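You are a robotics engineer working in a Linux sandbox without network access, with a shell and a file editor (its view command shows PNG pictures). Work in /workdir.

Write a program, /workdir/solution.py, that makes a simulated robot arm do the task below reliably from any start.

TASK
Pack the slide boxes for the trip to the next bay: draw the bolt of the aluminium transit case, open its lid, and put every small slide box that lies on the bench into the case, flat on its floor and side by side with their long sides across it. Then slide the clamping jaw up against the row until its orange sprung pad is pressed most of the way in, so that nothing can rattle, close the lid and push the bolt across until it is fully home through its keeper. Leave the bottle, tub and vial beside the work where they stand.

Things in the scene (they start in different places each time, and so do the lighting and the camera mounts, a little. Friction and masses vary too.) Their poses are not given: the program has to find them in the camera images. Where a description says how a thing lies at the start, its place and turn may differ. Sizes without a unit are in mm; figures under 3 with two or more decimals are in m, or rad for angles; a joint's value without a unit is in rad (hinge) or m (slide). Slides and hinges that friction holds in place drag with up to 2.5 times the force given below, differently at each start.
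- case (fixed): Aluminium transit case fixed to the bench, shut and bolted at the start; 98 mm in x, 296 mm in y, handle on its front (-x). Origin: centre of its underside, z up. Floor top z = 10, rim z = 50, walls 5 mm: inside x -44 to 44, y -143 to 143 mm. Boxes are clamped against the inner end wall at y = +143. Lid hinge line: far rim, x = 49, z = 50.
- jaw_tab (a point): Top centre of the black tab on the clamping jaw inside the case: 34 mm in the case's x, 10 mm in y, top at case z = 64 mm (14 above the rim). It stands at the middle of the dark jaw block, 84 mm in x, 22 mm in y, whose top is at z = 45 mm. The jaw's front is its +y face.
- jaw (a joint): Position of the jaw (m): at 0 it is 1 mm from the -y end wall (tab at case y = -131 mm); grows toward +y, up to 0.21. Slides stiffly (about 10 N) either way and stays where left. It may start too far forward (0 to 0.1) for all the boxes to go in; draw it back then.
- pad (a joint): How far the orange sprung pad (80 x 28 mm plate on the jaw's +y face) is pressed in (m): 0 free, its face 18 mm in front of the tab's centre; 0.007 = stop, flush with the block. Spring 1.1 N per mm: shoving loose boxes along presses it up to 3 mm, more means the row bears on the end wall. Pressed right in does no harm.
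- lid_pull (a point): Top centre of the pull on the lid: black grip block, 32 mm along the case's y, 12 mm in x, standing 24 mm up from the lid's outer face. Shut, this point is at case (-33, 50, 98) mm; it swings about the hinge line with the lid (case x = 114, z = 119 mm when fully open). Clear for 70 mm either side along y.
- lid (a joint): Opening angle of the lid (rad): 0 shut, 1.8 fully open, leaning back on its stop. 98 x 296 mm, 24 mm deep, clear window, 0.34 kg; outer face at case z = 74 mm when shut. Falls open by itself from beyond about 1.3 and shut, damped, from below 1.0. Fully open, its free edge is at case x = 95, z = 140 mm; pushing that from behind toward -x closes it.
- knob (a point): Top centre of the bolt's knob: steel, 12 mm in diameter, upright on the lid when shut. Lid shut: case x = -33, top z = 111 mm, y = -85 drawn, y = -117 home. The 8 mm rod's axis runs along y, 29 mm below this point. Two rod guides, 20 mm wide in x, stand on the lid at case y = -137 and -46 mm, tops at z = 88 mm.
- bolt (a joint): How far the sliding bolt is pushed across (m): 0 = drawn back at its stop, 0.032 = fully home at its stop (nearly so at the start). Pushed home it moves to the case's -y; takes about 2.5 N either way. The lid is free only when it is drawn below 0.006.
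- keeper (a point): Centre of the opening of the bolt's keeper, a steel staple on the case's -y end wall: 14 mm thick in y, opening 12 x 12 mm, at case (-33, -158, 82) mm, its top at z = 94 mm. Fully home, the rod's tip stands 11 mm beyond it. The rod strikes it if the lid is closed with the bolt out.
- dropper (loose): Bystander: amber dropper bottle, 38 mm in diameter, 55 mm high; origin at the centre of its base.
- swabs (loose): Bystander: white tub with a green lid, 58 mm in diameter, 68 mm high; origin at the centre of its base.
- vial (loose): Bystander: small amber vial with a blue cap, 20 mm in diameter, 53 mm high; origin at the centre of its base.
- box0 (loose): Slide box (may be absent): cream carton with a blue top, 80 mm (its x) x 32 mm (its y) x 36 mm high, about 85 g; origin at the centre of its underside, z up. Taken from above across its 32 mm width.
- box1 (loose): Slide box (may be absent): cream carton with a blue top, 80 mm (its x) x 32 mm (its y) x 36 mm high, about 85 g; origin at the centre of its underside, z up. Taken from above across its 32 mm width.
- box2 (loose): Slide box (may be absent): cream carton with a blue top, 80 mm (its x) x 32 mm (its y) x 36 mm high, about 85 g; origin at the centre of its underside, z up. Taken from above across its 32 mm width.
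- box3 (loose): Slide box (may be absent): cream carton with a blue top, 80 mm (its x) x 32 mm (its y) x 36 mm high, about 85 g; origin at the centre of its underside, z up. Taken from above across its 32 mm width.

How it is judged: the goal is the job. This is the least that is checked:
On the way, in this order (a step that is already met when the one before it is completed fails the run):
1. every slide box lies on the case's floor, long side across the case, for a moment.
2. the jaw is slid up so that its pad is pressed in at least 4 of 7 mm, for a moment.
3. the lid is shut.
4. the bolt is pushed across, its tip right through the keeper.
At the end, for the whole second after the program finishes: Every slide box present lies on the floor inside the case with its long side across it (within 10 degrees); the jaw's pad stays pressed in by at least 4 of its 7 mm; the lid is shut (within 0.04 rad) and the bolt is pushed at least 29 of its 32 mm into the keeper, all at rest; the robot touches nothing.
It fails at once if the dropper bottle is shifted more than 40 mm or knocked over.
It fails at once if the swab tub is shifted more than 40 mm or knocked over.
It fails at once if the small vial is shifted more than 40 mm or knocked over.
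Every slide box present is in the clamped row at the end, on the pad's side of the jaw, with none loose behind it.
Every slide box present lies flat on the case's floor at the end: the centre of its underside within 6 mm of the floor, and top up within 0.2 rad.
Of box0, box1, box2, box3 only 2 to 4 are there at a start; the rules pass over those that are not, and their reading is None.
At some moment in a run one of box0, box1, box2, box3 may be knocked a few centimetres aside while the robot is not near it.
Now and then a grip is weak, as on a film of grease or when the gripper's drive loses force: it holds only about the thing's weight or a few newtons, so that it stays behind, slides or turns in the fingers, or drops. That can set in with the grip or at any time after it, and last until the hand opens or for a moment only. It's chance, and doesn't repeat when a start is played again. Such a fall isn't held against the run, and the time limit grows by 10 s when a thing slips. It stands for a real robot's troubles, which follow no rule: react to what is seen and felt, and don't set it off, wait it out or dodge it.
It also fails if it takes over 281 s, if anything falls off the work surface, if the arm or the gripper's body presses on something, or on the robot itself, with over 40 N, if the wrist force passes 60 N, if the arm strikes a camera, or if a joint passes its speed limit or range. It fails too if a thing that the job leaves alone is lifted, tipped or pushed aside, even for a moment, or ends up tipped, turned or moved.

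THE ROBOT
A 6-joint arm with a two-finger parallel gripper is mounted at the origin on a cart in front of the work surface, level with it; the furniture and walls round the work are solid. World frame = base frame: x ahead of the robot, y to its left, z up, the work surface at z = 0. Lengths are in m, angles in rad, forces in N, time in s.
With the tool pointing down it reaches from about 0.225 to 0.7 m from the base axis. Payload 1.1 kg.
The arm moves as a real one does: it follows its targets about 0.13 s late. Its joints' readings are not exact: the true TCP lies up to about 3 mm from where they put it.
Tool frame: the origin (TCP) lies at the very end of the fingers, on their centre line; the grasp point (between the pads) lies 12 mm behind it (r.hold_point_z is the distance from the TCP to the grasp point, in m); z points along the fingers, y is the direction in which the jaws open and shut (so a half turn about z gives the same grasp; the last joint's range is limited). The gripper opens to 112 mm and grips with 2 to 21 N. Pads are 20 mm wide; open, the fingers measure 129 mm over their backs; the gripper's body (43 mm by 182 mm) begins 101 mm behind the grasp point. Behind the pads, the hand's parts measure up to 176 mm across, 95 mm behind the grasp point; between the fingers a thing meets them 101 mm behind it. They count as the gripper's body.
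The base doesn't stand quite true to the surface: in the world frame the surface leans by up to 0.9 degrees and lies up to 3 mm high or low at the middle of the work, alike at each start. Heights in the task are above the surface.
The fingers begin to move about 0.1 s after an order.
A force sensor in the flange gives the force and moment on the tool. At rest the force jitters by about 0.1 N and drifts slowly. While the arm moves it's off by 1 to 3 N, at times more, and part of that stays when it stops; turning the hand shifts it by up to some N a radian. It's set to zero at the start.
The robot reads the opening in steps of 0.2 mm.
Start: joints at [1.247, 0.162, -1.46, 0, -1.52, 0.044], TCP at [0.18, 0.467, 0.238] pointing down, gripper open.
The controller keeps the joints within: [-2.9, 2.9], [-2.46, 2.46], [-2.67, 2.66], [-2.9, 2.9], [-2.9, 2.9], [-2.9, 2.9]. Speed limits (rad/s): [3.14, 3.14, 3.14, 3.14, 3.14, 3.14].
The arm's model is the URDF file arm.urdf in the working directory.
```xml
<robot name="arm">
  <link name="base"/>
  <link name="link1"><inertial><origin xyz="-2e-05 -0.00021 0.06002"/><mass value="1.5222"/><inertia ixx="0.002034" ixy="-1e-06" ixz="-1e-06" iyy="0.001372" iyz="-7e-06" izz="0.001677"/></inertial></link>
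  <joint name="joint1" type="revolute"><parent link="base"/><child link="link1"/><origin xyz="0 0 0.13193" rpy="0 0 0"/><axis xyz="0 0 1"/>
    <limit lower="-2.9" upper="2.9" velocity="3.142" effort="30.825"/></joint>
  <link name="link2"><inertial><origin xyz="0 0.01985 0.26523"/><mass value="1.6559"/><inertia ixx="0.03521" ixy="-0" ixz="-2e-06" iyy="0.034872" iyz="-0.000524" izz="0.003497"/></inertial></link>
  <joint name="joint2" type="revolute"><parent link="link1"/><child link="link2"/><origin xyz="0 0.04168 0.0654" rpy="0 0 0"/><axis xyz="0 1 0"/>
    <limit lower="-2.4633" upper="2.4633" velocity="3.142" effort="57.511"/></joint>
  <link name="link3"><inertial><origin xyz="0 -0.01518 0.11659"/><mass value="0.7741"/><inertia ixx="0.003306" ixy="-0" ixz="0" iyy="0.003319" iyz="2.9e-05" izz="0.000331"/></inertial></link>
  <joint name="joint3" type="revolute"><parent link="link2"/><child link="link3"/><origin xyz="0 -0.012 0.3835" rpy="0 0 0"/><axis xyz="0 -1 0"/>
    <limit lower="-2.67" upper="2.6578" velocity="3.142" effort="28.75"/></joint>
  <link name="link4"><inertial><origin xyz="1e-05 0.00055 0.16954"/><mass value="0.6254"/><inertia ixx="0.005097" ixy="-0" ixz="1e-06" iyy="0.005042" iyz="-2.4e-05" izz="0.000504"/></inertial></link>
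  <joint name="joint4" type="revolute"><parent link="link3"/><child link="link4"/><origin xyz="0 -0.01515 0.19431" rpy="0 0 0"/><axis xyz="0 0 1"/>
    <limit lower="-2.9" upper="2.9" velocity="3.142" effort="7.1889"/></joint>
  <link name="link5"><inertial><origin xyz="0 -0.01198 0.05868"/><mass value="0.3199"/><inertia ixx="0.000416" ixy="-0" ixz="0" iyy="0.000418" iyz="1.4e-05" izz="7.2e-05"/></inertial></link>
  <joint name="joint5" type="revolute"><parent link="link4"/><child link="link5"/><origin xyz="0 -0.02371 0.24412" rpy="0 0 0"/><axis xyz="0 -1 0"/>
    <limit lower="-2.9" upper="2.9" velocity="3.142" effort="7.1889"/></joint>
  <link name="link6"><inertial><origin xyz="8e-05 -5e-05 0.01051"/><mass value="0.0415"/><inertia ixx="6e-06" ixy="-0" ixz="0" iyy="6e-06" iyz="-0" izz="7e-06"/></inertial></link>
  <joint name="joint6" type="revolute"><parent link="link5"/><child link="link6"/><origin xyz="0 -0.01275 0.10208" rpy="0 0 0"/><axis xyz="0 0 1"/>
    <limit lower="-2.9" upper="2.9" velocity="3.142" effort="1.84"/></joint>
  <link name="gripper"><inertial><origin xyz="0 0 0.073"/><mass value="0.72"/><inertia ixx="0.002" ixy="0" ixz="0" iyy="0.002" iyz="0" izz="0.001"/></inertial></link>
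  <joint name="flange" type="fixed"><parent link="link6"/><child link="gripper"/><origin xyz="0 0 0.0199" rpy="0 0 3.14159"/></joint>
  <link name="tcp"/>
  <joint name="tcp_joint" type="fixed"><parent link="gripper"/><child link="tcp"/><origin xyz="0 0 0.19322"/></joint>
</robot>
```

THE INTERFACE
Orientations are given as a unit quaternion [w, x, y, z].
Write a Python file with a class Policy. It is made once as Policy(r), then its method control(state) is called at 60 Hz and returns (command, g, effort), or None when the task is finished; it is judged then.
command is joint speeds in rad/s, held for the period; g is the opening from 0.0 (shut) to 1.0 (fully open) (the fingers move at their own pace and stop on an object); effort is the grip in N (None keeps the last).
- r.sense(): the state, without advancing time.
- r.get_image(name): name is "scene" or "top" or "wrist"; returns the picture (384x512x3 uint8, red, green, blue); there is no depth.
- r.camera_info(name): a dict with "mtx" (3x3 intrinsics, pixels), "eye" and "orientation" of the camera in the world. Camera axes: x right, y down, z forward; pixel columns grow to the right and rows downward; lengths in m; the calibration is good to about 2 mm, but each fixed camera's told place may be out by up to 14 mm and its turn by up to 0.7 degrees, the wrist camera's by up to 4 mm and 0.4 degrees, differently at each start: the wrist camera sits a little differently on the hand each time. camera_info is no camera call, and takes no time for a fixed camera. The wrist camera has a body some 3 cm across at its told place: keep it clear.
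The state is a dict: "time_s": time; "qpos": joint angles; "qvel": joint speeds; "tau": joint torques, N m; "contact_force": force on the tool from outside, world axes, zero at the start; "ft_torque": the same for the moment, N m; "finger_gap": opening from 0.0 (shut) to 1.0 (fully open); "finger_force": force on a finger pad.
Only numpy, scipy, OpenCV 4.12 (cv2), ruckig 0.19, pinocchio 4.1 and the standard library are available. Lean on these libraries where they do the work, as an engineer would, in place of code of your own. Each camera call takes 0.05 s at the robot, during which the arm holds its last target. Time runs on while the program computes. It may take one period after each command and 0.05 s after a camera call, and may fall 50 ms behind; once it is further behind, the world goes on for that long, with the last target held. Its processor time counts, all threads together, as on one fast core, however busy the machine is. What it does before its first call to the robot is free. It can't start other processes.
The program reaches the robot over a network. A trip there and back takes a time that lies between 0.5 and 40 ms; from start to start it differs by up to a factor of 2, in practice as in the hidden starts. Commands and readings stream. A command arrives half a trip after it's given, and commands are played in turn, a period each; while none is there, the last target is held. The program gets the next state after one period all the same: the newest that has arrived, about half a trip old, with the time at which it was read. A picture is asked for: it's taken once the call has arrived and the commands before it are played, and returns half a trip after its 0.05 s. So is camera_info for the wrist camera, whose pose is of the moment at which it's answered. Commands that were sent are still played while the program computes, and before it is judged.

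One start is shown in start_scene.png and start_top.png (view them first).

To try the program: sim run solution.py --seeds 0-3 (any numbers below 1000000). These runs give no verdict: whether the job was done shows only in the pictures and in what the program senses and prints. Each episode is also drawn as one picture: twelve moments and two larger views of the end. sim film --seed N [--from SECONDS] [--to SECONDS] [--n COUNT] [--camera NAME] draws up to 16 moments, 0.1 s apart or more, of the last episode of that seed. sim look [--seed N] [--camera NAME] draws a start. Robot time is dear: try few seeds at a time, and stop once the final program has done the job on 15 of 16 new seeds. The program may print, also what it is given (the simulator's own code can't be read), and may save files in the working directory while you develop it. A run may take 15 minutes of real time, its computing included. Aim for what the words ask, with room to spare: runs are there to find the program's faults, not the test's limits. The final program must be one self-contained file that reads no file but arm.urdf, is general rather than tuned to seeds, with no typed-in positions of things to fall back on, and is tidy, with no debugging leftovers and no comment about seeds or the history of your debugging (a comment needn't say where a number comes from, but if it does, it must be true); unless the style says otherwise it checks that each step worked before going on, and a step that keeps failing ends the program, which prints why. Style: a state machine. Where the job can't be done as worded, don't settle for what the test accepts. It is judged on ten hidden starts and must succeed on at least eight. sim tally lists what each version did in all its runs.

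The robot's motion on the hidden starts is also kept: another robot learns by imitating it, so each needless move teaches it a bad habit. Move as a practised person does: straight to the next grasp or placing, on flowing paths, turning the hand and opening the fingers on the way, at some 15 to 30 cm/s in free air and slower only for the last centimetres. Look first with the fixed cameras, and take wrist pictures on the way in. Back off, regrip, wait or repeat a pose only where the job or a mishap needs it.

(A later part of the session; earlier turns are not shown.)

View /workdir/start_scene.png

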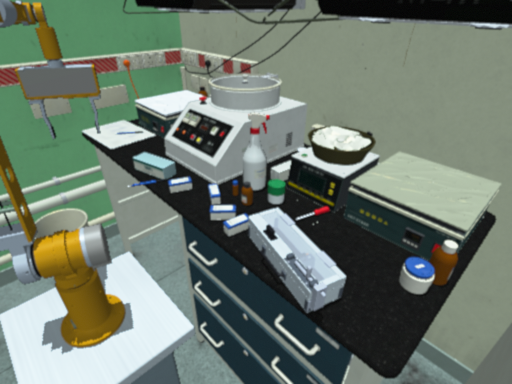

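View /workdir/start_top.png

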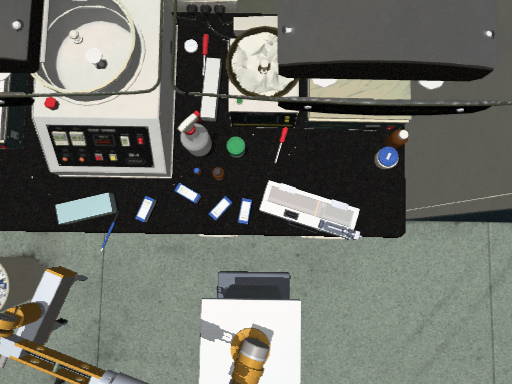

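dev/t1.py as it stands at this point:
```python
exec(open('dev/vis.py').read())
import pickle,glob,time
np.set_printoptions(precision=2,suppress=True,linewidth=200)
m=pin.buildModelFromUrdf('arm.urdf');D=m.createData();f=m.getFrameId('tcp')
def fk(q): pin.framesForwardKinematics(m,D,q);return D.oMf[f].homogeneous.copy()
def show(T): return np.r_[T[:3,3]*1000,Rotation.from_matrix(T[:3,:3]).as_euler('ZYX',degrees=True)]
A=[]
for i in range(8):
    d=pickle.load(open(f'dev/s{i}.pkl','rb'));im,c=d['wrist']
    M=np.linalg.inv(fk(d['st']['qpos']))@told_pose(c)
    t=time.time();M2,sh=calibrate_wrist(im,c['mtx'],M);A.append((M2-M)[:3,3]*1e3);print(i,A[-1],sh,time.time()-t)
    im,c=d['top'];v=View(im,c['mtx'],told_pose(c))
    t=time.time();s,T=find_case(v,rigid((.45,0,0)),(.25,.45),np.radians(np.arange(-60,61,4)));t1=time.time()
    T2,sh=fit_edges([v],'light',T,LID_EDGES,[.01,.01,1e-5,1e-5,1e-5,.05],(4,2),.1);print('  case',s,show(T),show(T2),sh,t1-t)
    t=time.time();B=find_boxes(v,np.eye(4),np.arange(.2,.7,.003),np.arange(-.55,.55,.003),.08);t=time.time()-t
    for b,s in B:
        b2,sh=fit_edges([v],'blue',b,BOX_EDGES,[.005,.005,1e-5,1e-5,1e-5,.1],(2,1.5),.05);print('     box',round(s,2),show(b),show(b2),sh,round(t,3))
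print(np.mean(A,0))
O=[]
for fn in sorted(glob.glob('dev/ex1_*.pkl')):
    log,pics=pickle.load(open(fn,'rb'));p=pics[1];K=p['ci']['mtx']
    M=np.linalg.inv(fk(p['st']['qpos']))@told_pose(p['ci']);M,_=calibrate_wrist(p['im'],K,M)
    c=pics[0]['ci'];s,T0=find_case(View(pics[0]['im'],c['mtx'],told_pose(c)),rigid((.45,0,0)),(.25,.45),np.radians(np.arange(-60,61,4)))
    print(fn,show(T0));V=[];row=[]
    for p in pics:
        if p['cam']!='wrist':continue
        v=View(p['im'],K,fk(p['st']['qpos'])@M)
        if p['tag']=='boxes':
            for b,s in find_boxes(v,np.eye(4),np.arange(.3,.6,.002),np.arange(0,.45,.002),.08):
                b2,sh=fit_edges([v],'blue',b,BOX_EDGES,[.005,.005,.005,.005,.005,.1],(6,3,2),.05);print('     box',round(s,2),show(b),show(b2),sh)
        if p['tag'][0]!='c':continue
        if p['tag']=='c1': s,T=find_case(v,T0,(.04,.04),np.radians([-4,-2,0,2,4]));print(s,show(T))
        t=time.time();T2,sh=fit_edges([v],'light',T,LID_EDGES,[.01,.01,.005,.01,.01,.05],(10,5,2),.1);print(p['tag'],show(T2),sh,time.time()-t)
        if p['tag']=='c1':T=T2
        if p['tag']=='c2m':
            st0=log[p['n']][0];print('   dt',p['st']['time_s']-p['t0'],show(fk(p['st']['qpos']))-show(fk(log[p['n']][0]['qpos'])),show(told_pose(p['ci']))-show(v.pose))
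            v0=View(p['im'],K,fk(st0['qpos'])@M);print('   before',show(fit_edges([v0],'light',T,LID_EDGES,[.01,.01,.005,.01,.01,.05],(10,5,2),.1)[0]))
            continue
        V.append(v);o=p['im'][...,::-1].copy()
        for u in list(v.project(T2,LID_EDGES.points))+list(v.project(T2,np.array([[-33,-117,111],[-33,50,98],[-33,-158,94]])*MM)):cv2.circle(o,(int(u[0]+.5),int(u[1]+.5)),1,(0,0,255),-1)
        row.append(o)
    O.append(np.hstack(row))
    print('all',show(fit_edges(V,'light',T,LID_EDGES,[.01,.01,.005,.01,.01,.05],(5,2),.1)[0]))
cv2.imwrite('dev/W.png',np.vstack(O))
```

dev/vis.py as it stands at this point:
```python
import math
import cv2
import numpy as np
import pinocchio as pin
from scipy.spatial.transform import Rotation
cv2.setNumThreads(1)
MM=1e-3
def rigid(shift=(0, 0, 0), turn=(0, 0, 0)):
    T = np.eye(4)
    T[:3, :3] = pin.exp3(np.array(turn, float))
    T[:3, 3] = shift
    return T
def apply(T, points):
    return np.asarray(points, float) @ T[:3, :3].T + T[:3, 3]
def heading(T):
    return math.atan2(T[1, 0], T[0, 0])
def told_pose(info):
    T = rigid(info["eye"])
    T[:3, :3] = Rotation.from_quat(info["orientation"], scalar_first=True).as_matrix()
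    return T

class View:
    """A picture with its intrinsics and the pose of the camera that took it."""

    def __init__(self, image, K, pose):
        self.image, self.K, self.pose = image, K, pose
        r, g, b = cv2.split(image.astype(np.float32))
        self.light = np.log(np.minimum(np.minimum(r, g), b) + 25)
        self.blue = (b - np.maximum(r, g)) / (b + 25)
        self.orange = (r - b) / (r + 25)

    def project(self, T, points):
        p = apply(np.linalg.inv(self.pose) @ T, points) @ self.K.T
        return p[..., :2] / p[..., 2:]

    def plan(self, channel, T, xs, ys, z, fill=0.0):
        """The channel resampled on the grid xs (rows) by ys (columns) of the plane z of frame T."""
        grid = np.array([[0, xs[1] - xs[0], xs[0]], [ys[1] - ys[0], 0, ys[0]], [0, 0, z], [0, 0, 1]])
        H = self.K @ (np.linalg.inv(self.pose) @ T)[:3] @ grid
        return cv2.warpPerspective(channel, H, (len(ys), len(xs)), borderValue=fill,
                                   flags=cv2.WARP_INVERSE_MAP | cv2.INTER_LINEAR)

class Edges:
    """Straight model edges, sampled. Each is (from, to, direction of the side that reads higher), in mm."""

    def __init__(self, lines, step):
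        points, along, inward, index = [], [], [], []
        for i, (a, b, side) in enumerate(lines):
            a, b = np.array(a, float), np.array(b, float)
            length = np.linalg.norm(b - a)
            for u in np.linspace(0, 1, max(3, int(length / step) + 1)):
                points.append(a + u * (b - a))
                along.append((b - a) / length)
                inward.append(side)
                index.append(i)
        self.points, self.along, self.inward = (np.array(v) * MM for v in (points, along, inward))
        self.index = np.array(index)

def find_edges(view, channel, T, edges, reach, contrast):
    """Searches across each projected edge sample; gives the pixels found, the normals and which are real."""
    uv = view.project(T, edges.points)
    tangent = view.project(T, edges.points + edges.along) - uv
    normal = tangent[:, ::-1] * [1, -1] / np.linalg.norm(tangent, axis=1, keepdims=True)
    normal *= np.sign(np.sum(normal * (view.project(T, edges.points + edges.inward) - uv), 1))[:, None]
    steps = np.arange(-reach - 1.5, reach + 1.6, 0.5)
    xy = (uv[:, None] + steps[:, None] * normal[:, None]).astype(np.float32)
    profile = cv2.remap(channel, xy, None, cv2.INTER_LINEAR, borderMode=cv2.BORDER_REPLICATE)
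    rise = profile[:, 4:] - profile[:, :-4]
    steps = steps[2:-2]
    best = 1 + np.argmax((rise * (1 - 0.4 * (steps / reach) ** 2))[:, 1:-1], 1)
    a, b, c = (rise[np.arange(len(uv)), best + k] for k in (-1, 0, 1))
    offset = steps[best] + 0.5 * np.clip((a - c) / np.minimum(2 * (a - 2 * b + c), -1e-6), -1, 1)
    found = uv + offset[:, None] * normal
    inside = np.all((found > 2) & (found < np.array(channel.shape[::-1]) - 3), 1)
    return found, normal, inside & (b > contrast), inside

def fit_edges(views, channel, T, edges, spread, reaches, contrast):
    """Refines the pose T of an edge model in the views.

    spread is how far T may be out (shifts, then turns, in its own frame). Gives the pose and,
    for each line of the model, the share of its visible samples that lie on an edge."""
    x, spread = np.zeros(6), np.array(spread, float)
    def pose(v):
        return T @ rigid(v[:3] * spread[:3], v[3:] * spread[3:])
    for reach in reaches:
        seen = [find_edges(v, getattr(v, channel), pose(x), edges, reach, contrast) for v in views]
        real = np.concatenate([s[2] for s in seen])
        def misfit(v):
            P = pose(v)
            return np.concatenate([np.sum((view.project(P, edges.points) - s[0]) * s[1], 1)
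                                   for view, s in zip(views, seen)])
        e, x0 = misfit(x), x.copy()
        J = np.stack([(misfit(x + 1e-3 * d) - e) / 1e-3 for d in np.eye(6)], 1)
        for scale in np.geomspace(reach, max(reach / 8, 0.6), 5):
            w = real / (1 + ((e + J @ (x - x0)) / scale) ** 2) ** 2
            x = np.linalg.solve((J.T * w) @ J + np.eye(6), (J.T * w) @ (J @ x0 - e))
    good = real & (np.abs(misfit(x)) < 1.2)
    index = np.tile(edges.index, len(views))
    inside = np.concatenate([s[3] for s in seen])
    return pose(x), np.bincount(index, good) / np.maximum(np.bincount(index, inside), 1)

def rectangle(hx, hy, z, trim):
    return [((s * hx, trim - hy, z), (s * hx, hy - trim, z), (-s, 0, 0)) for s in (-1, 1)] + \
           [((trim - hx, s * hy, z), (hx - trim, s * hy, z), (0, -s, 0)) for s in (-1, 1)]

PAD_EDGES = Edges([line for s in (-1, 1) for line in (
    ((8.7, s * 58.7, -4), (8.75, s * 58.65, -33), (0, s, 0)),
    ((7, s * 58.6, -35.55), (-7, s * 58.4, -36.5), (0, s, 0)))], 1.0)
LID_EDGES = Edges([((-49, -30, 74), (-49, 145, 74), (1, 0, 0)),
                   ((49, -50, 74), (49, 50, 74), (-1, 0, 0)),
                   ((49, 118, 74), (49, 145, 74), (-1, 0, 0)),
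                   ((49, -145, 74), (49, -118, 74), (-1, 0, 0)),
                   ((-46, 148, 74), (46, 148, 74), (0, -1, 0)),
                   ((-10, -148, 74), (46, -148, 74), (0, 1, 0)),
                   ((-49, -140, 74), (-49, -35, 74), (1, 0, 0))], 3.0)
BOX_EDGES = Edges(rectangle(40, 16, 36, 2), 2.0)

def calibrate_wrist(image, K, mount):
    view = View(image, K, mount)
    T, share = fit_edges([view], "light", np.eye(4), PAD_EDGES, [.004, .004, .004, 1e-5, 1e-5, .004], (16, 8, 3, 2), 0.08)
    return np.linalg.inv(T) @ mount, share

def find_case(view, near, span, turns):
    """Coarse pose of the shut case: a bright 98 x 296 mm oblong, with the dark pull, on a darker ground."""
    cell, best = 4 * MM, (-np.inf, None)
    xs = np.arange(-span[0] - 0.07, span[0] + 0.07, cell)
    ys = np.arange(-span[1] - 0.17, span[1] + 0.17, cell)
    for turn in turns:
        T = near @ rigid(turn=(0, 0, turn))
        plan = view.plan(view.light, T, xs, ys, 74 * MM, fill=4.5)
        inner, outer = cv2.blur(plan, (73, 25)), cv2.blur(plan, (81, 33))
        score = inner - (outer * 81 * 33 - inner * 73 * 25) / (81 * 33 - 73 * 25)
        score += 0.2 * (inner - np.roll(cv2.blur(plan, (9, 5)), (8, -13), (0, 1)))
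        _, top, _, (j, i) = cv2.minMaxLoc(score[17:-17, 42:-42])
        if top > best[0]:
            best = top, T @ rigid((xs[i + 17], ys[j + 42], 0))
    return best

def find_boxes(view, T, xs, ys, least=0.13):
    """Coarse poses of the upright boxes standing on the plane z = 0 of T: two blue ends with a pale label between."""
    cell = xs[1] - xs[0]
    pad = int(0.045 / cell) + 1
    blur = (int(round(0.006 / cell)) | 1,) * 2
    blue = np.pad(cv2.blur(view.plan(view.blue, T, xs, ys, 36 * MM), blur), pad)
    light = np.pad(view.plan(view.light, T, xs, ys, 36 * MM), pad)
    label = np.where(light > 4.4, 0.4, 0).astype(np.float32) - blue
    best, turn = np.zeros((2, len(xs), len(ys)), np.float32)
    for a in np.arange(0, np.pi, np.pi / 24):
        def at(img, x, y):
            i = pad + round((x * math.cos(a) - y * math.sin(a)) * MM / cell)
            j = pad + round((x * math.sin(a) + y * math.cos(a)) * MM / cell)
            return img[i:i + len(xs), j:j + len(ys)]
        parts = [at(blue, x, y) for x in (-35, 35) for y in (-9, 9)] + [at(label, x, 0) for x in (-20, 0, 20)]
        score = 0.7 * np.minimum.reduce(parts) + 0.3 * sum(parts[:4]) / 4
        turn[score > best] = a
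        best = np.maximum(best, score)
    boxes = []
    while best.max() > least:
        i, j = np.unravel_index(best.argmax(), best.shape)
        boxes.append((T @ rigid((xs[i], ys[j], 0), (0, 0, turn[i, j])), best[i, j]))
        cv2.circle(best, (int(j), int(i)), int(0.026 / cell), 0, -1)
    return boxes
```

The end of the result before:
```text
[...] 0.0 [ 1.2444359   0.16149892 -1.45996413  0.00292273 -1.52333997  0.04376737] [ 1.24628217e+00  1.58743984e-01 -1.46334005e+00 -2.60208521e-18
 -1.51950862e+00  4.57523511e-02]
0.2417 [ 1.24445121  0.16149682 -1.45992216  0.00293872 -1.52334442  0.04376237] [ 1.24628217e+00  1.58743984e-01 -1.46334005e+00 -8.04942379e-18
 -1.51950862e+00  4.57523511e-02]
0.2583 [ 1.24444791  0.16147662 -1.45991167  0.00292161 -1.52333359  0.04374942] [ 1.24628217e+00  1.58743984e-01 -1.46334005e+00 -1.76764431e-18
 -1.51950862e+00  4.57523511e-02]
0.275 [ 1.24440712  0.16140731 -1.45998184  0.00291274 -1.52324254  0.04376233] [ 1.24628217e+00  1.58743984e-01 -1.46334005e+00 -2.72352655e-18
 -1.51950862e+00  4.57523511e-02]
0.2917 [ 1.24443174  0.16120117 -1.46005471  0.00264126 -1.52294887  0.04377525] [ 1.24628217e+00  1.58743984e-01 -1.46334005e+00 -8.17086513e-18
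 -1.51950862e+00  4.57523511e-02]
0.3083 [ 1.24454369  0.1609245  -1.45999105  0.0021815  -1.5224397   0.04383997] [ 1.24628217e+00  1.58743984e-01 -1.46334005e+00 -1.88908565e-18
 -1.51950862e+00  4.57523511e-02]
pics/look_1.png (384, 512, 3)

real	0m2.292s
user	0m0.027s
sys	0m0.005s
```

```bash
cd /workdir; mkdir -p dev/looks; for s in $(seq 100 159); do f=$(sim look --seed $s --camera top | awk '{print $2}'); mv $f dev/looks/$s.png; done
cat > dev/t2.py <<'E'
exec(open('dev/vis.py').read())
import pickle,glob
np.set_printoptions(precision=0,suppress=True,linewidth=200)
c=pickle.load(open('dev/s3.pkl','rb'))['top'][1]
out=[];P=[]
for f in sorted(glob.glob('dev/looks/*.png')):
    im=cv2.imread(f)[...,::-1].copy();v=View(im,c['mtx'],told_pose(c))
    s,T=find_case(v,rigid((.45,0,0)),(.25,.45),np.radians(np.arange(-60,61,4)))
    B=find_boxes(v,np.eye(4),np.arange(.2,.7,.003),np.arange(-.55,.55,.003),.08)
    g=[b for b,s_ in B if s_>.18]
    near=min([(np.linalg.inv(T)@b) for b in g],key=lambda b:b[1,3])
    print(f[-7:-4],round(s,2),T[:2,3]*1e3,round(np.degrees(heading(T))),[round(float(s),2) for b,s in B][:len(g)+1],near[:2,3]*1e3,round(np.degrees(heading(near))%180))
    out.append(cv2.resize(im[110:260,100:390,::-1],None,fx=1.2,fy=1.2))
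cv2.imwrite('dev/W.png',np.vstack([np.hstack(out[i:i+6]) for i in range(0,60,6)]))
E
python3 dev/t2.py
```

View /workdir/dev/W.png

```text
100 0.97 [ 433. -177.] -28 [0.28, 0.28, 0.09] [ -7. 277.] 96
101 1.45 [ 427. -200.] -24 [0.32, 0.32] [ -1. 299.] 106
102 1.1 [ 436. -217.] -24 [0.32, 0.31, 0.3, 0.29, 0.09] [-79. 215.] 32
103 1.4 [ 411. -209.] -16 [0.33, 0.31, 0.31, 0.11] [-107.  305.] 16
104 1.31 [ 447. -202.] -28 [0.33, 0.29, 0.09] [-175.  373.] 28
105 1.41 [ 448. -182.] -20 [0.32, 0.32, 0.3] [-62. 237.] 140
106 1.39 [ 420. -214.] -24 [0.3, 0.26] [-72. 277.] 61
107 1.37 [ 431. -211.] -16 [0.33, 0.33] [-99. 268.] 9
108 1.31 [ 441. -206.] -24 [0.31, 0.3] [-122.  233.] 17
109 1.26 [ 408. -183.] -24 [0.34, 0.34, 0.32, 0.29, 0.09] [-61. 201.] 1
110 1.39 [ 419. -197.] -24 [0.31, 0.3, 0.29, 0.29, 0.09] [-17. 229.] 47
111 1.24 [ 417. -244.] -16 [0.31, 0.3, 0.26, 0.11] [-16. 289.] 84
112 1.39 [ 409. -196.] -28 [0.35, 0.32, 0.31, 0.3, 0.12] [-116.  193.] 126
113 1.15 [ 426. -221.] -24 [0.32, 0.32, 0.31, 0.3, 0.09] [  3. 301.] 17
114 1.4 [ 434. -232.] -20 [0.33, 0.33, 0.32, 0.32, 0.13] [-32. 299.] 102
115 1.35 [ 505. -286.] -16 [0.33, 0.32, 0.3, 0.28, 0.09] [-134.  265.] 16
116 0.98 [ 407. -150.] -16 [0.32, 0.31, 0.3, 0.28, 0.09] [-14. 201.] 173
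117 1.42 [ 437. -235.] -24 [0.3, 0.3, 0.28] [-34. 349.] 61
118 1.41 [ 428. -160.] -28 [0.34, 0.31, 0.1] [-144.  220.] 36
119 1.35 [ 440. -171.] -24 [0.34, 0.31, 0.1] [-96. 195.] 174
120 1.38 [ 449. -213.] -20 [0.35, 0.33] [ 45. 245.] 43
121 1.02 [ 426. -195.] -20 [0.32, 0.31, 0.28] [ -2. 213.] 28
122 0.92 [ 452. -211.] -24 [0.3, 0.28, 0.27] [-13. 264.] 47
123 1.43 [ 443. -227.] -28 [0.29, 0.28, 0.26] [-66. 241.] 148
124 1.42 [ 448. -263.] -20 [0.31, 0.3, 0.26] [-28. 221.] 80
125 1.03 [ 448. -216.] -28 [0.3, 0.3, 0.29] [-70. 305.] 110
126 1.36 [ 433. -156.] -12 [0.33, 0.31, 0.3, 0.29] [ 25. 231.] 20
127 1.1 [ 429. -231.] -16 [0.32, 0.28] [-89. 295.] 114
128 1.33 [ 455. -198.] -20 [0.31, 0.31, 0.3, 0.11] [-100.  294.] 155
129 1.46 [ 410. -213.] -16 [0.33, 0.32, 0.31, 0.09] [ 57. 271.] 76
130 1.36 [ 452. -211.] -24 [0.32, 0.3] [-91. 292.] 61
131 1.43 [ 441. -204.] -28 [0.33, 0.33, 0.32, 0.31, 0.09] [-90. 250.] 51
132 1.46 [ 429. -163.] -20 [0.31, 0.3, 0.3, 0.27, 0.1] [ 23. 222.] 20
133 1.33 [ 432. -202.] -20 [0.31, 0.31, 0.31, 0.09] [-136.  276.] 170
134 1.2 [ 434. -254.] -20 [0.35, 0.31, 0.3, 0.3, 0.09] [-92. 296.] 20
135 1.35 [ 457. -252.] -16 [0.29, 0.28] [-32. 280.] 136
136 1.2 [ 421. -223.] -24 [0.3, 0.29] [-132.  418.] 54
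137 1.37 [ 450. -221.] -20 [0.32, 0.3, 0.29] [-70. 286.] 57
138 1.0 [ 441. -176.] -16 [0.3, 0.29, 0.29] [-74. 221.] 9
139 1.23 [ 400. -200.] -32 [0.31, 0.31, 0.3] [-17. 249.] 40
140 1.28 [ 435. -173.] -28 [0.32, 0.31, 0.3, 0.27, 0.1] [-110.  262.] 73
141 1.38 [ 418. -146.] -28 [0.28, 0.27, 0.27, 0.26] [-86. 203.] 80
142 1.08 [ 407. -208.] -16 [0.31, 0.3, 0.29, 0.29, 0.08] [-49. 236.] 46
143 1.12 [ 443. -172.] -20 [0.31, 0.29, 0.28, 0.09] [ 23. 235.] 132
144 1.05 [ 437. -220.] -28 [0.31, 0.31, 0.29, 0.1] [-157.  269.] 178
145 1.37 [ 447. -202.] -28 [0.34, 0.33, 0.32, 0.3, 0.09] [-54. 202.] 36
146 1.19 [ 440. -210.] -24 [0.31, 0.31, 0.29, 0.28] [-46. 267.] 17
147 1.46 [ 429. -163.] -20 [0.32, 0.32, 0.28, 0.28, 0.11] [-117.  238.] 65
148 1.49 [ 440. -214.] -20 [0.33, 0.33, 0.32, 0.31, 0.12] [-24. 275.] 177
149 1.41 [ 408. -210.] -20 [0.33, 0.33, 0.31, 0.31, 0.11] [-35. 226.] 132
150 1.3 [ 419. -179.] -24 [0.34, 0.34, 0.32, 0.3, 0.11] [ 33. 222.] 61
151 0.99 [ 445. -224.] -20 [0.3, 0.28] [-23. 398.] 118
152 1.35 [ 419. -218.] -24 [0.3, 0.27] [-95. 274.] 92
153 1.09 [ 472. -255.] -20 [0.31, 0.3] [-259.  460.] 102
154 1.42 [ 422. -180.] -28 [0.33, 0.33, 0.32] [-101.  196.] 178
155 1.25 [ 424. -165.] -20 [0.32, 0.32, 0.32, 0.09] [-120.  271.] 13
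156 1.31 [ 408. -241.] -28 [0.31, 0.31, 0.29, 0.28, 0.09] [-118.  297.] 156
157 1.37 [ 423. -162.] -28 [0.34, 0.31, 0.31] [-109.  267.] 163
158 1.1 [ 423. -168.] -24 [0.31, 0.29, 0.28] [-26. 217.] 136
159 1.45 [ 427. -209.] -24 [0.29, 0.29, 0.08] [-124.  340.] 152
```

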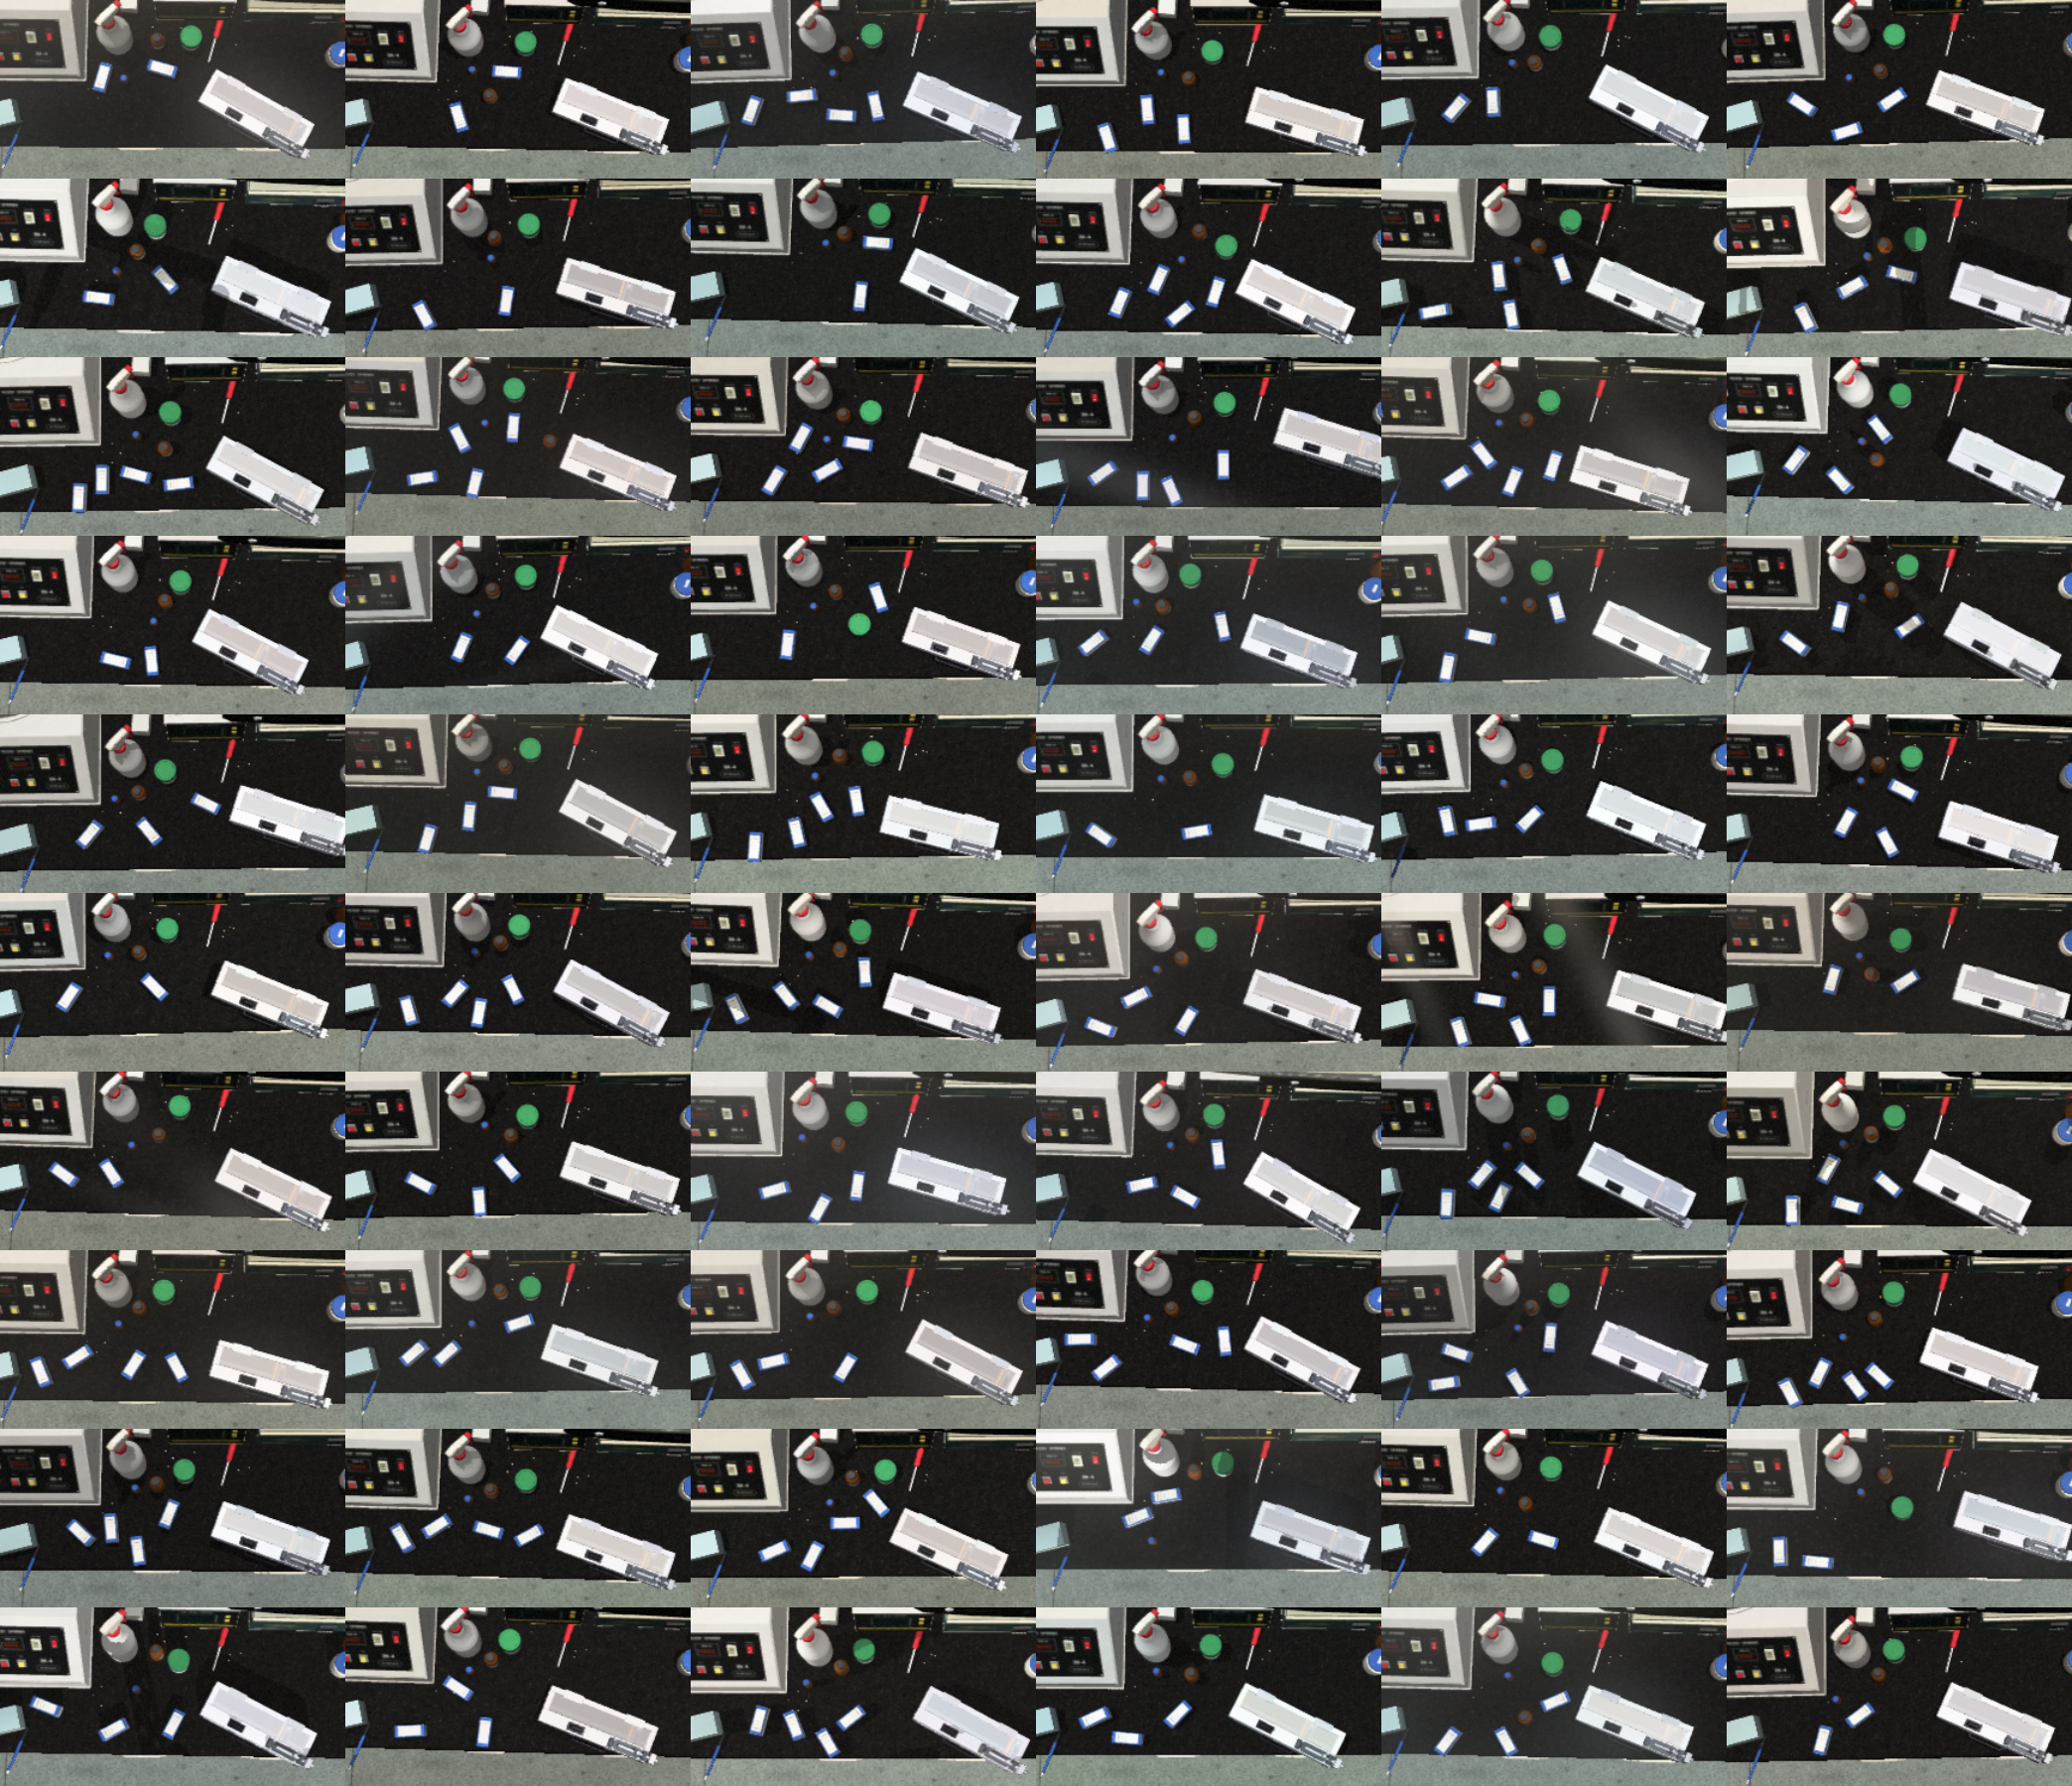

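```bash
cd /workdir; python3 - <<'E'
v=open('dev/vis.py').read().replace('import pinocchio as pin\n','import pinocchio as pin\nimport ruckig\n')
open('solution.py','w').write(v+'''
DT = 1 / 60
START_JOINTS = np.array([1.247, 0.162, -1.46, 0, -1.52, 0.044])
FAST, SLOW, CREEP = 0.28, 0.09, 0.02
LEVER = 0.17
def tool_frame(pose):
    return rigid(pose[:3], (0, 0, pose[3])) @ rigid(turn=(0, pose[4], 0)) @ np.diag([1.0, -1, -1, 1])
def tool_pose(T):
    yaw = math.atan2(T[0, 1], -T[1, 1])
    return np.r_[T[:3, 3], yaw, math.atan2(-T[2, 0], -T[2, 2])]
def wrap(a, period=2 * np.pi):
    return (a + period / 2) % period - period / 2

class Stroke:
    def __init__(self, offset, length, speed, accel=1.2):
        self.offset, self.length, self.time, self.done = offset, max(length, 1e-6), 0.0, 0.0
        ask = ruckig.InputParameter(1)
        ask.target_position = [self.length]
        ask.max_velocity, ask.max_acceleration, ask.max_jerk = [speed], [accel], [12.0]
        self.profile = ruckig.Trajectory(1)
        ruckig.Ruckig(1).calculate(ask, self.profile)
    def advance(self):
        self.time += DT
        before = self.offset(self.done)
        self.done = 1.0 if self.time >= self.profile.duration else self.profile.at_time(self.time)[0][0] / self.length
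        return self.offset(self.done) - before
    @property
    def left(self):
        return (1 - self.done) * self.length

class Arm:
    def __init__(self, state):
        self.model = pin.buildModelFromUrdf("/workdir/arm.urdf")
        self.data = self.model.createData()
        self.tcp = self.model.getFrameId("tcp")
        self.q = START_JOINTS.copy()
        self.target = tool_pose(self.fk(self.q))
        self.goal = self.target.copy()
        self.strokes = []
    def fk(self, q):
        pin.framesForwardKinematics(self.model, self.data, q)
        return self.data.oMf[self.tcp].homogeneous.copy()
    def ik(self, pose, q, rounds=2):
        T = tool_frame(pose)
        for _ in range(rounds):
            now = self.fk(q)
            error = np.r_[T[:3, 3] - now[:3, 3], pin.log3(T[:3, :3] @ now[:3, :3].T)]
            J = pin.computeFrameJacobian(self.model, self.data, q, self.tcp, pin.LOCAL_WORLD_ALIGNED)
            q = q + J.T @ np.linalg.solve(J @ J.T + 1e-5 * np.eye(6), error)
        return q
    def start(self, pose, speed):
        delta = pose - self.goal
        length = max(np.linalg.norm(delta[:3]), LEVER * np.linalg.norm(delta[3:]))
        return self.follow(lambda u: u * delta, length, speed)
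    def follow(self, offset, length, speed):
        self.strokes.append(Stroke(offset, length, speed))
        self.goal = self.goal + offset(1.0) - offset(0.0)
        return self.strokes[-1]
    def halt(self):
        self.strokes, self.goal = [], self.target.copy()
    def step(self):
        for stroke in self.strokes:
            self.target = self.target + stroke.advance()
        self.strokes = [s for s in self.strokes if s.done < 1]
        q = np.clip(self.ik(self.target, self.q), self.model.lowerPositionLimit + 0.02, self.model.upperPositionLimit - 0.02)
        speed = (q - self.q) / DT
        speed /= max(1.0, np.abs(speed).max() / 2.4)
        self.q = self.q + speed * DT
        return speed

class Policy:
    def __init__(self, r):
        self.r = r
        self.arm = Arm(None)
        self.opening, self.effort = 0.112, 14.0
        self.force = np.zeros(3)
        self.machine = self.run()
    def control(self, state):
        self.state = state
        self.force += 0.35 * (state["contact_force"] - self.force)
        try:
            next(self.machine)
        except StopIteration:
            return None
        return self.arm.step(), self.opening / 0.112, self.effort
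    def run(self):
        state = self.survey
        while state:
            self.name = state.__name__
            print(round(self.state['time_s'],2), self.name)
            state = yield from state()
    @property
    def gap(self):
        return self.state["finger_gap"] * 0.112
    @property
    def hand(self):
        return self.arm.fk(self.state["qpos"])
    def local(self, point):
        return apply(np.linalg.inv(self.case), point[:3]) / MM
    def at(self, x, y, z, tilt=0.0):
        return np.r_[apply(self.case, np.array([x, y, z]) * MM), heading(self.case), tilt]
    def move(self, pose, speed=FAST, blend=0.0):
        stroke = self.arm.start(pose, speed)
        while stroke.left > blend * MM:
            yield
    def wait(self, seconds):
        for _ in range(round(seconds / DT)):
            yield
    def rise(self, z, blend):
        yield from self.move(np.r_[self.arm.goal[:2], z, self.arm.goal[3:]], FAST, blend)
    def fixed_view(self, name="top"):
        info = self.r.camera_info(name)
        return View(self.r.get_image(name), info["mtx"], told_pose(info))
    def wrist_view(self):
        before = self.state
        image = self.r.get_image("wrist")
        after = self.r.sense()
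        share = np.clip(1 - 0.05 / (after["time_s"] - before["time_s"]), 0, 1)
        self.shot = self.arm.fk(before["qpos"] + share * (after["qpos"] - before["qpos"]))
        return View(image, self.K, self.shot @ self.mount)
    def grip(self):
        self.opening = 0.0
        yield from self.wait(0.2)
        last, still = self.gap, 0
        for _ in range(60):
            yield
            still = still + 1 if abs(self.gap - last) < 0.3 * MM and self.state["finger_force"] > 0.5 * self.effort else 0
            last = self.gap
            if still >= 3:
                return
    def shove(self, pose, way, firm):
        x, y, z, tilt = pose
        axis = way * self.case[:3, 1]
        zero = self.force.copy()
        yield from self.move(self.at(x, y - way * 10, z, tilt), SLOW, 1.5)
        stroke = self.arm.start(self.at(x, y + way * 10, z, tilt), CREEP)
        while stroke.left > 0 and (zero - self.force) @ axis < firm:
            yield
        self.arm.halt()
        print('  shove', self.local(self.hand[:3, 3]).round(1), self.local(self.arm.target).round(1), 'expect', y, (zero - self.force).round(1))

    def survey(self):
        info = self.r.camera_info("wrist")
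        self.K = info["mtx"]
        self.mount, share = calibrate_wrist(self.r.get_image("wrist"), self.K, np.linalg.inv(self.hand) @ told_pose(info))
        top = self.fixed_view()
        _, case = find_case(top, rigid((.45, 0, 0)), (.25, .45), np.radians(np.arange(-60, 61, 4)))
        self.case, _ = fit_edges([top], "light", case, LID_EDGES, [.01, .01, 1e-5, 1e-5, 1e-5, .05], (4, 2), .1)
        boxes = [b for b, s in find_boxes(top, np.eye(4), np.arange(.2, .7, .003), np.arange(-.55, .55, .003), .18)]
        rough = self.case
        self.opening = 0.0
        yield from self.move(self.at(-33, -10, 235), FAST, 12)
        view = self.wrist_view()
        _, case = find_case(view, self.case, (.04, .04), np.radians([-3, 0, 3]))
        self.case, share = fit_edges([view], "light", case, LID_EDGES, [.01, .01, .005, .01, .01, .05], (10, 5, 2), .1)
        print(share, self.case.round(4))
        self.boxes = [rigid(self.case[:3, 3] - rough[:3, 3]) @ b for b in boxes]
        self.count, self.packed = len(boxes), 0
        return self.draw_bolt
    def draw_bolt(self):
        yield from self.move(self.at(-33, -140, 125), FAST, 20)
        yield from self.move(self.at(-33, -140, 101), SLOW, 2)
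        yield from self.shove((-33, -85 - 14.2, 101, 0), 1, 12)
        yield from self.move(self.at(-33, -104, 128), FAST, 10)
        return self.open_lid
    def on_pull(self, angle, tilt):
        x = 49 - 82 * math.cos(angle) + 41 * math.sin(angle)
        z = 50 + 82 * math.sin(angle) + 41 * math.cos(angle)
        return self.at(x - 8 * math.sin(tilt), 50, z - 8 * math.cos(tilt), tilt)
    def open_lid(self):
        self.opening = 0.048
        yield from self.move(self.at(-42, 50, 122, -0.25), FAST, 12)
        self.wrist_view()
        yield from self.move(self.on_pull(0, -0.25), 0.15, 1)
        yield from self.grip()
        print('  gap', self.gap)
        arc = self.arm.follow(lambda u: self.on_pull(1.5 * u, -0.25 + 0.3 * u), 0.14, 0.12)
        while arc.left > 0:
            yield
        print('  gap', self.gap)
        self.opening = 0.044
        yield from self.wait(0.25)
        yield from self.rise(self.at(0, 0, 180)[2], 15)
        yield from self.move(self.at(20, 50, 180), FAST, 15)
        self.wrist_view()
        if self.count == 4:
            return None
        return self.pick
    def pick(self):
        self.boxes.sort(key=lambda b: self.local(b[:3, 3])[1])
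        box = self.boxes.pop(0)
        def grasp(z):
            return np.r_[apply(box, (0, 0, z * MM)), heading(self.case) + wrap(heading(box) - heading(self.case), np.pi), 0]
        self.opening = 0.044
        yield from self.move(grasp(105), FAST, 25)
        self.arm.start(grasp(60), SLOW)
        yield from self.wait(0.2)
        view = self.wrist_view()
        grid = np.arange(-0.1, 0.1, 0.002)
        box = min((b for b, s in find_boxes(view, box, grid, grid, .18)), key=lambda b: np.linalg.norm(b[:3, 3] - box[:3, 3]))
        box, share = fit_edges([view], "blue", box, BOX_EDGES, [.005, .005, .003, .005, .005, .1], (6, 3, 2), .05)
        print('  box', box[:3, 3].round(4), share, (grasp(60) - self.arm.goal).round(4))
        yield from self.move(grasp(60), 0.15, 3)
        yield from self.move(grasp(11), 0.15, 1)
        yield from self.grip()
        print('  gap', self.gap)
        yield from self.move(grasp(92), FAST, 25)
        return self.place
    def place(self):
        y = 143 - 14 - 16 - 46 * self.packed
        yield from self.move(self.at(0, y, 92), FAST, 15)
        self.arm.start(self.at(0, y, 72), SLOW)
        yield from self.wait(0.2)
        self.wrist_view()
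        zero = self.force.copy()
        yield from self.move(self.at(0, y, 21), SLOW, 0)
        yield from self.wait(0.05)
        self.opening = 0.037
        yield from self.wait(0.2)
        print('  placed', self.gap, (self.force - zero).round(1))
        self.fixed_view()
        self.packed += 1
        yield from self.move(self.at(0, y, 95), FAST, 20)
        return self.pick if self.boxes else self.clamp
    def clamp(self):
        self.opening = 0.0
        yield from self.move(self.at(-15, -50, 110, -0.3), FAST, 5)
        view = self.wrist_view()
        ys = np.arange(-0.12, 0.13, 0.001)
        profile = view.plan(view.orange, self.case, np.arange(0.012, 0.036, 0.002), ys, 0.043).mean(0)
        pad = ys[np.argmax(np.convolve(profile, np.ones(7), 'same'))] / MM
        print('  pad', pad, profile.max())
        y = pad - 14.5 - 13.2 - 8
        yield from self.move(self.at(0, y, 85, -0.4), FAST, 10)
        yield from self.move(self.at(0, y, 57, -0.4), SLOW, 1)
        yield from self.shove((0, 143 - 32 * self.count - 11 - 13.2, 57, -0.4), 1, 40)
        yield from self.wait(0.3)
        yield from self.move(self.at(0, 143 - 32 * self.count - 11 - 13.2 - 8, 57, -0.4), SLOW, 2)
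        yield from self.move(self.at(0, 0, 130, -0.1), FAST, 20)
        self.wrist_view()
        return self.close_lid
    def close_lid(self):
        yield from self.move(self.at(40, -5, 175), FAST, 25)
        yield from self.move(self.at(115, -5, 170), FAST, 20)
        yield from self.move(self.at(115, -5, 128), 0.15, 5)
        yield from self.move(self.at(20, -5, 128), 0.15, 15)
        yield from self.move(self.at(-33, -55, 140), 0.15, 0)
        self.wrist_view()
        yield from self.wait(0.5)
        self.wrist_view()
        return self.push_bolt
    def push_bolt(self):
        yield from self.move(self.at(-33, -63, 101), SLOW, 2)
        yield from self.shove((-33, -117 + 14.2, 101, 0), -1, 12)
        yield from self.move(self.at(-33, -95, 150), FAST, 0)
        yield from self.wait(0.2)
        self.wrist_view()
''')
E
cat > dev/logged.py <<'E'
import pickle
exec(open('/workdir/solution.py').read())
Inner=Policy
class Policy(Inner):
    def __init__(s,r):
        s.log=[];s.pics=[];s.name='';super().__init__(r)
    def wrist_view(s):
        v=super().wrist_view();s.pics.append(dict(cam='wrist',name=s.name,t=s.state['time_s'],im=v.image,K=v.K,pose=v.pose,case=s.case.copy(),shot=s.shot,mount=s.mount,gap=s.gap));return v
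    def fixed_view(s,name='top'):
        v=super().fixed_view(name);s.pics.append(dict(cam=name,name=s.name,t=s.state['time_s'],im=v.image,K=v.K,pose=v.pose,case=getattr(s,'case',None)));return v
    def dump(s):
        tag=f'{s.r.camera_info("top")["eye"][0]*1e5:.0f}';print('tag',tag)
        pickle.dump((s.log,s.pics),open(f'/workdir/dev/run_{tag}.pkl','wb'))
    def control(s,st):
        try: o=super().control(st)
        except Exception:
            import traceback;print(traceback.format_exc());o=None
        s.log.append(dict(st,name=s.name,target=s.arm.target.copy(),hand=s.hand,case=s.case.copy(),opening=s.opening,q=s.arm.q))
        if o is None:s.dump()
        return o
E
sim run dev/logged.py --seeds 0
```

```text
seed 0: ran (40.08 s, 0.07 s of it while the program computed)
  peaks (forces smoothed over 0.04 s; joint_speed as a share of its limit): {'wrist_N': 14.42, 'joint_speed': 0.49}
  printed:
    0.0 survey
    [1.         1.         1.         1.         1.         1.
     0.88888889] [[ 8.703e-01  4.926e-01 -1.800e-03  4.419e-01]
     [-4.926e-01  8.703e-01  2.100e-03 -2.169e-01]
     [ 2.600e-03 -9.000e-04  1.000e+00 -2.400e-03]
     [ 0.000e+00  0.000e+00  0.000e+00  1.000e+00]]
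    2.82 draw_bolt
      shove [-33.1 -98.4 100.3] [-33.  -89.2 101. ] expect -99.2 [3.7 8.5 2.1]
    5.77 open_lid
      gap 0.03205849462365592
      gap 0.03205849462365592
    9.58 pick
      box [ 0.5207  0.0775 -0.0037] [0.93333333 1.         1.         0.64102564] [-0.0066  0.0068 -0.0013  0.0839  0.    ]
      gap 0.03157275985663083
    12.35 place
      placed 0.03594437275985663 [-0.2  0.   1. ]
    14.9 pick
      box [ 0.4317  0.1652 -0.0051] [1. 1. 1. 1.] [-0.0057  0.0043 -0.0027 -0.0425  0.    ]
      gap 0.03157275985663083
    17.62 place
      placed 0.03594437275985663 [0.3 0.6 0.9]
    20.62 pick
      box [ 0.4746  0.3413 -0.0072] [1. 1. 1. 1.] [-0.0048  0.0034 -0.0048  0.138   0.    ]
      gap 0.03157275985663083
    24.2 place
      placed 0.03594437275985663 [-0.2  1.2  0.9]
    27.98 clamp
      pad -66.99999999999994 0.8701504
      shove [ 0.1 18.8 56.4] [-0.  32.8 57. ] expect 22.8 [ 3.2 13.1  0.8]
    32.75 close_lid
    35.83 push_bolt
      shove [ -33.4 -102.1  101.3] [ -33.  -112.8  101. ] expect -102.8 [-6.5 -8.7 -3.2]
    tag 38006
seed 0 drawn, picture: /workdir/pics/film_12_0.png
1 run
```

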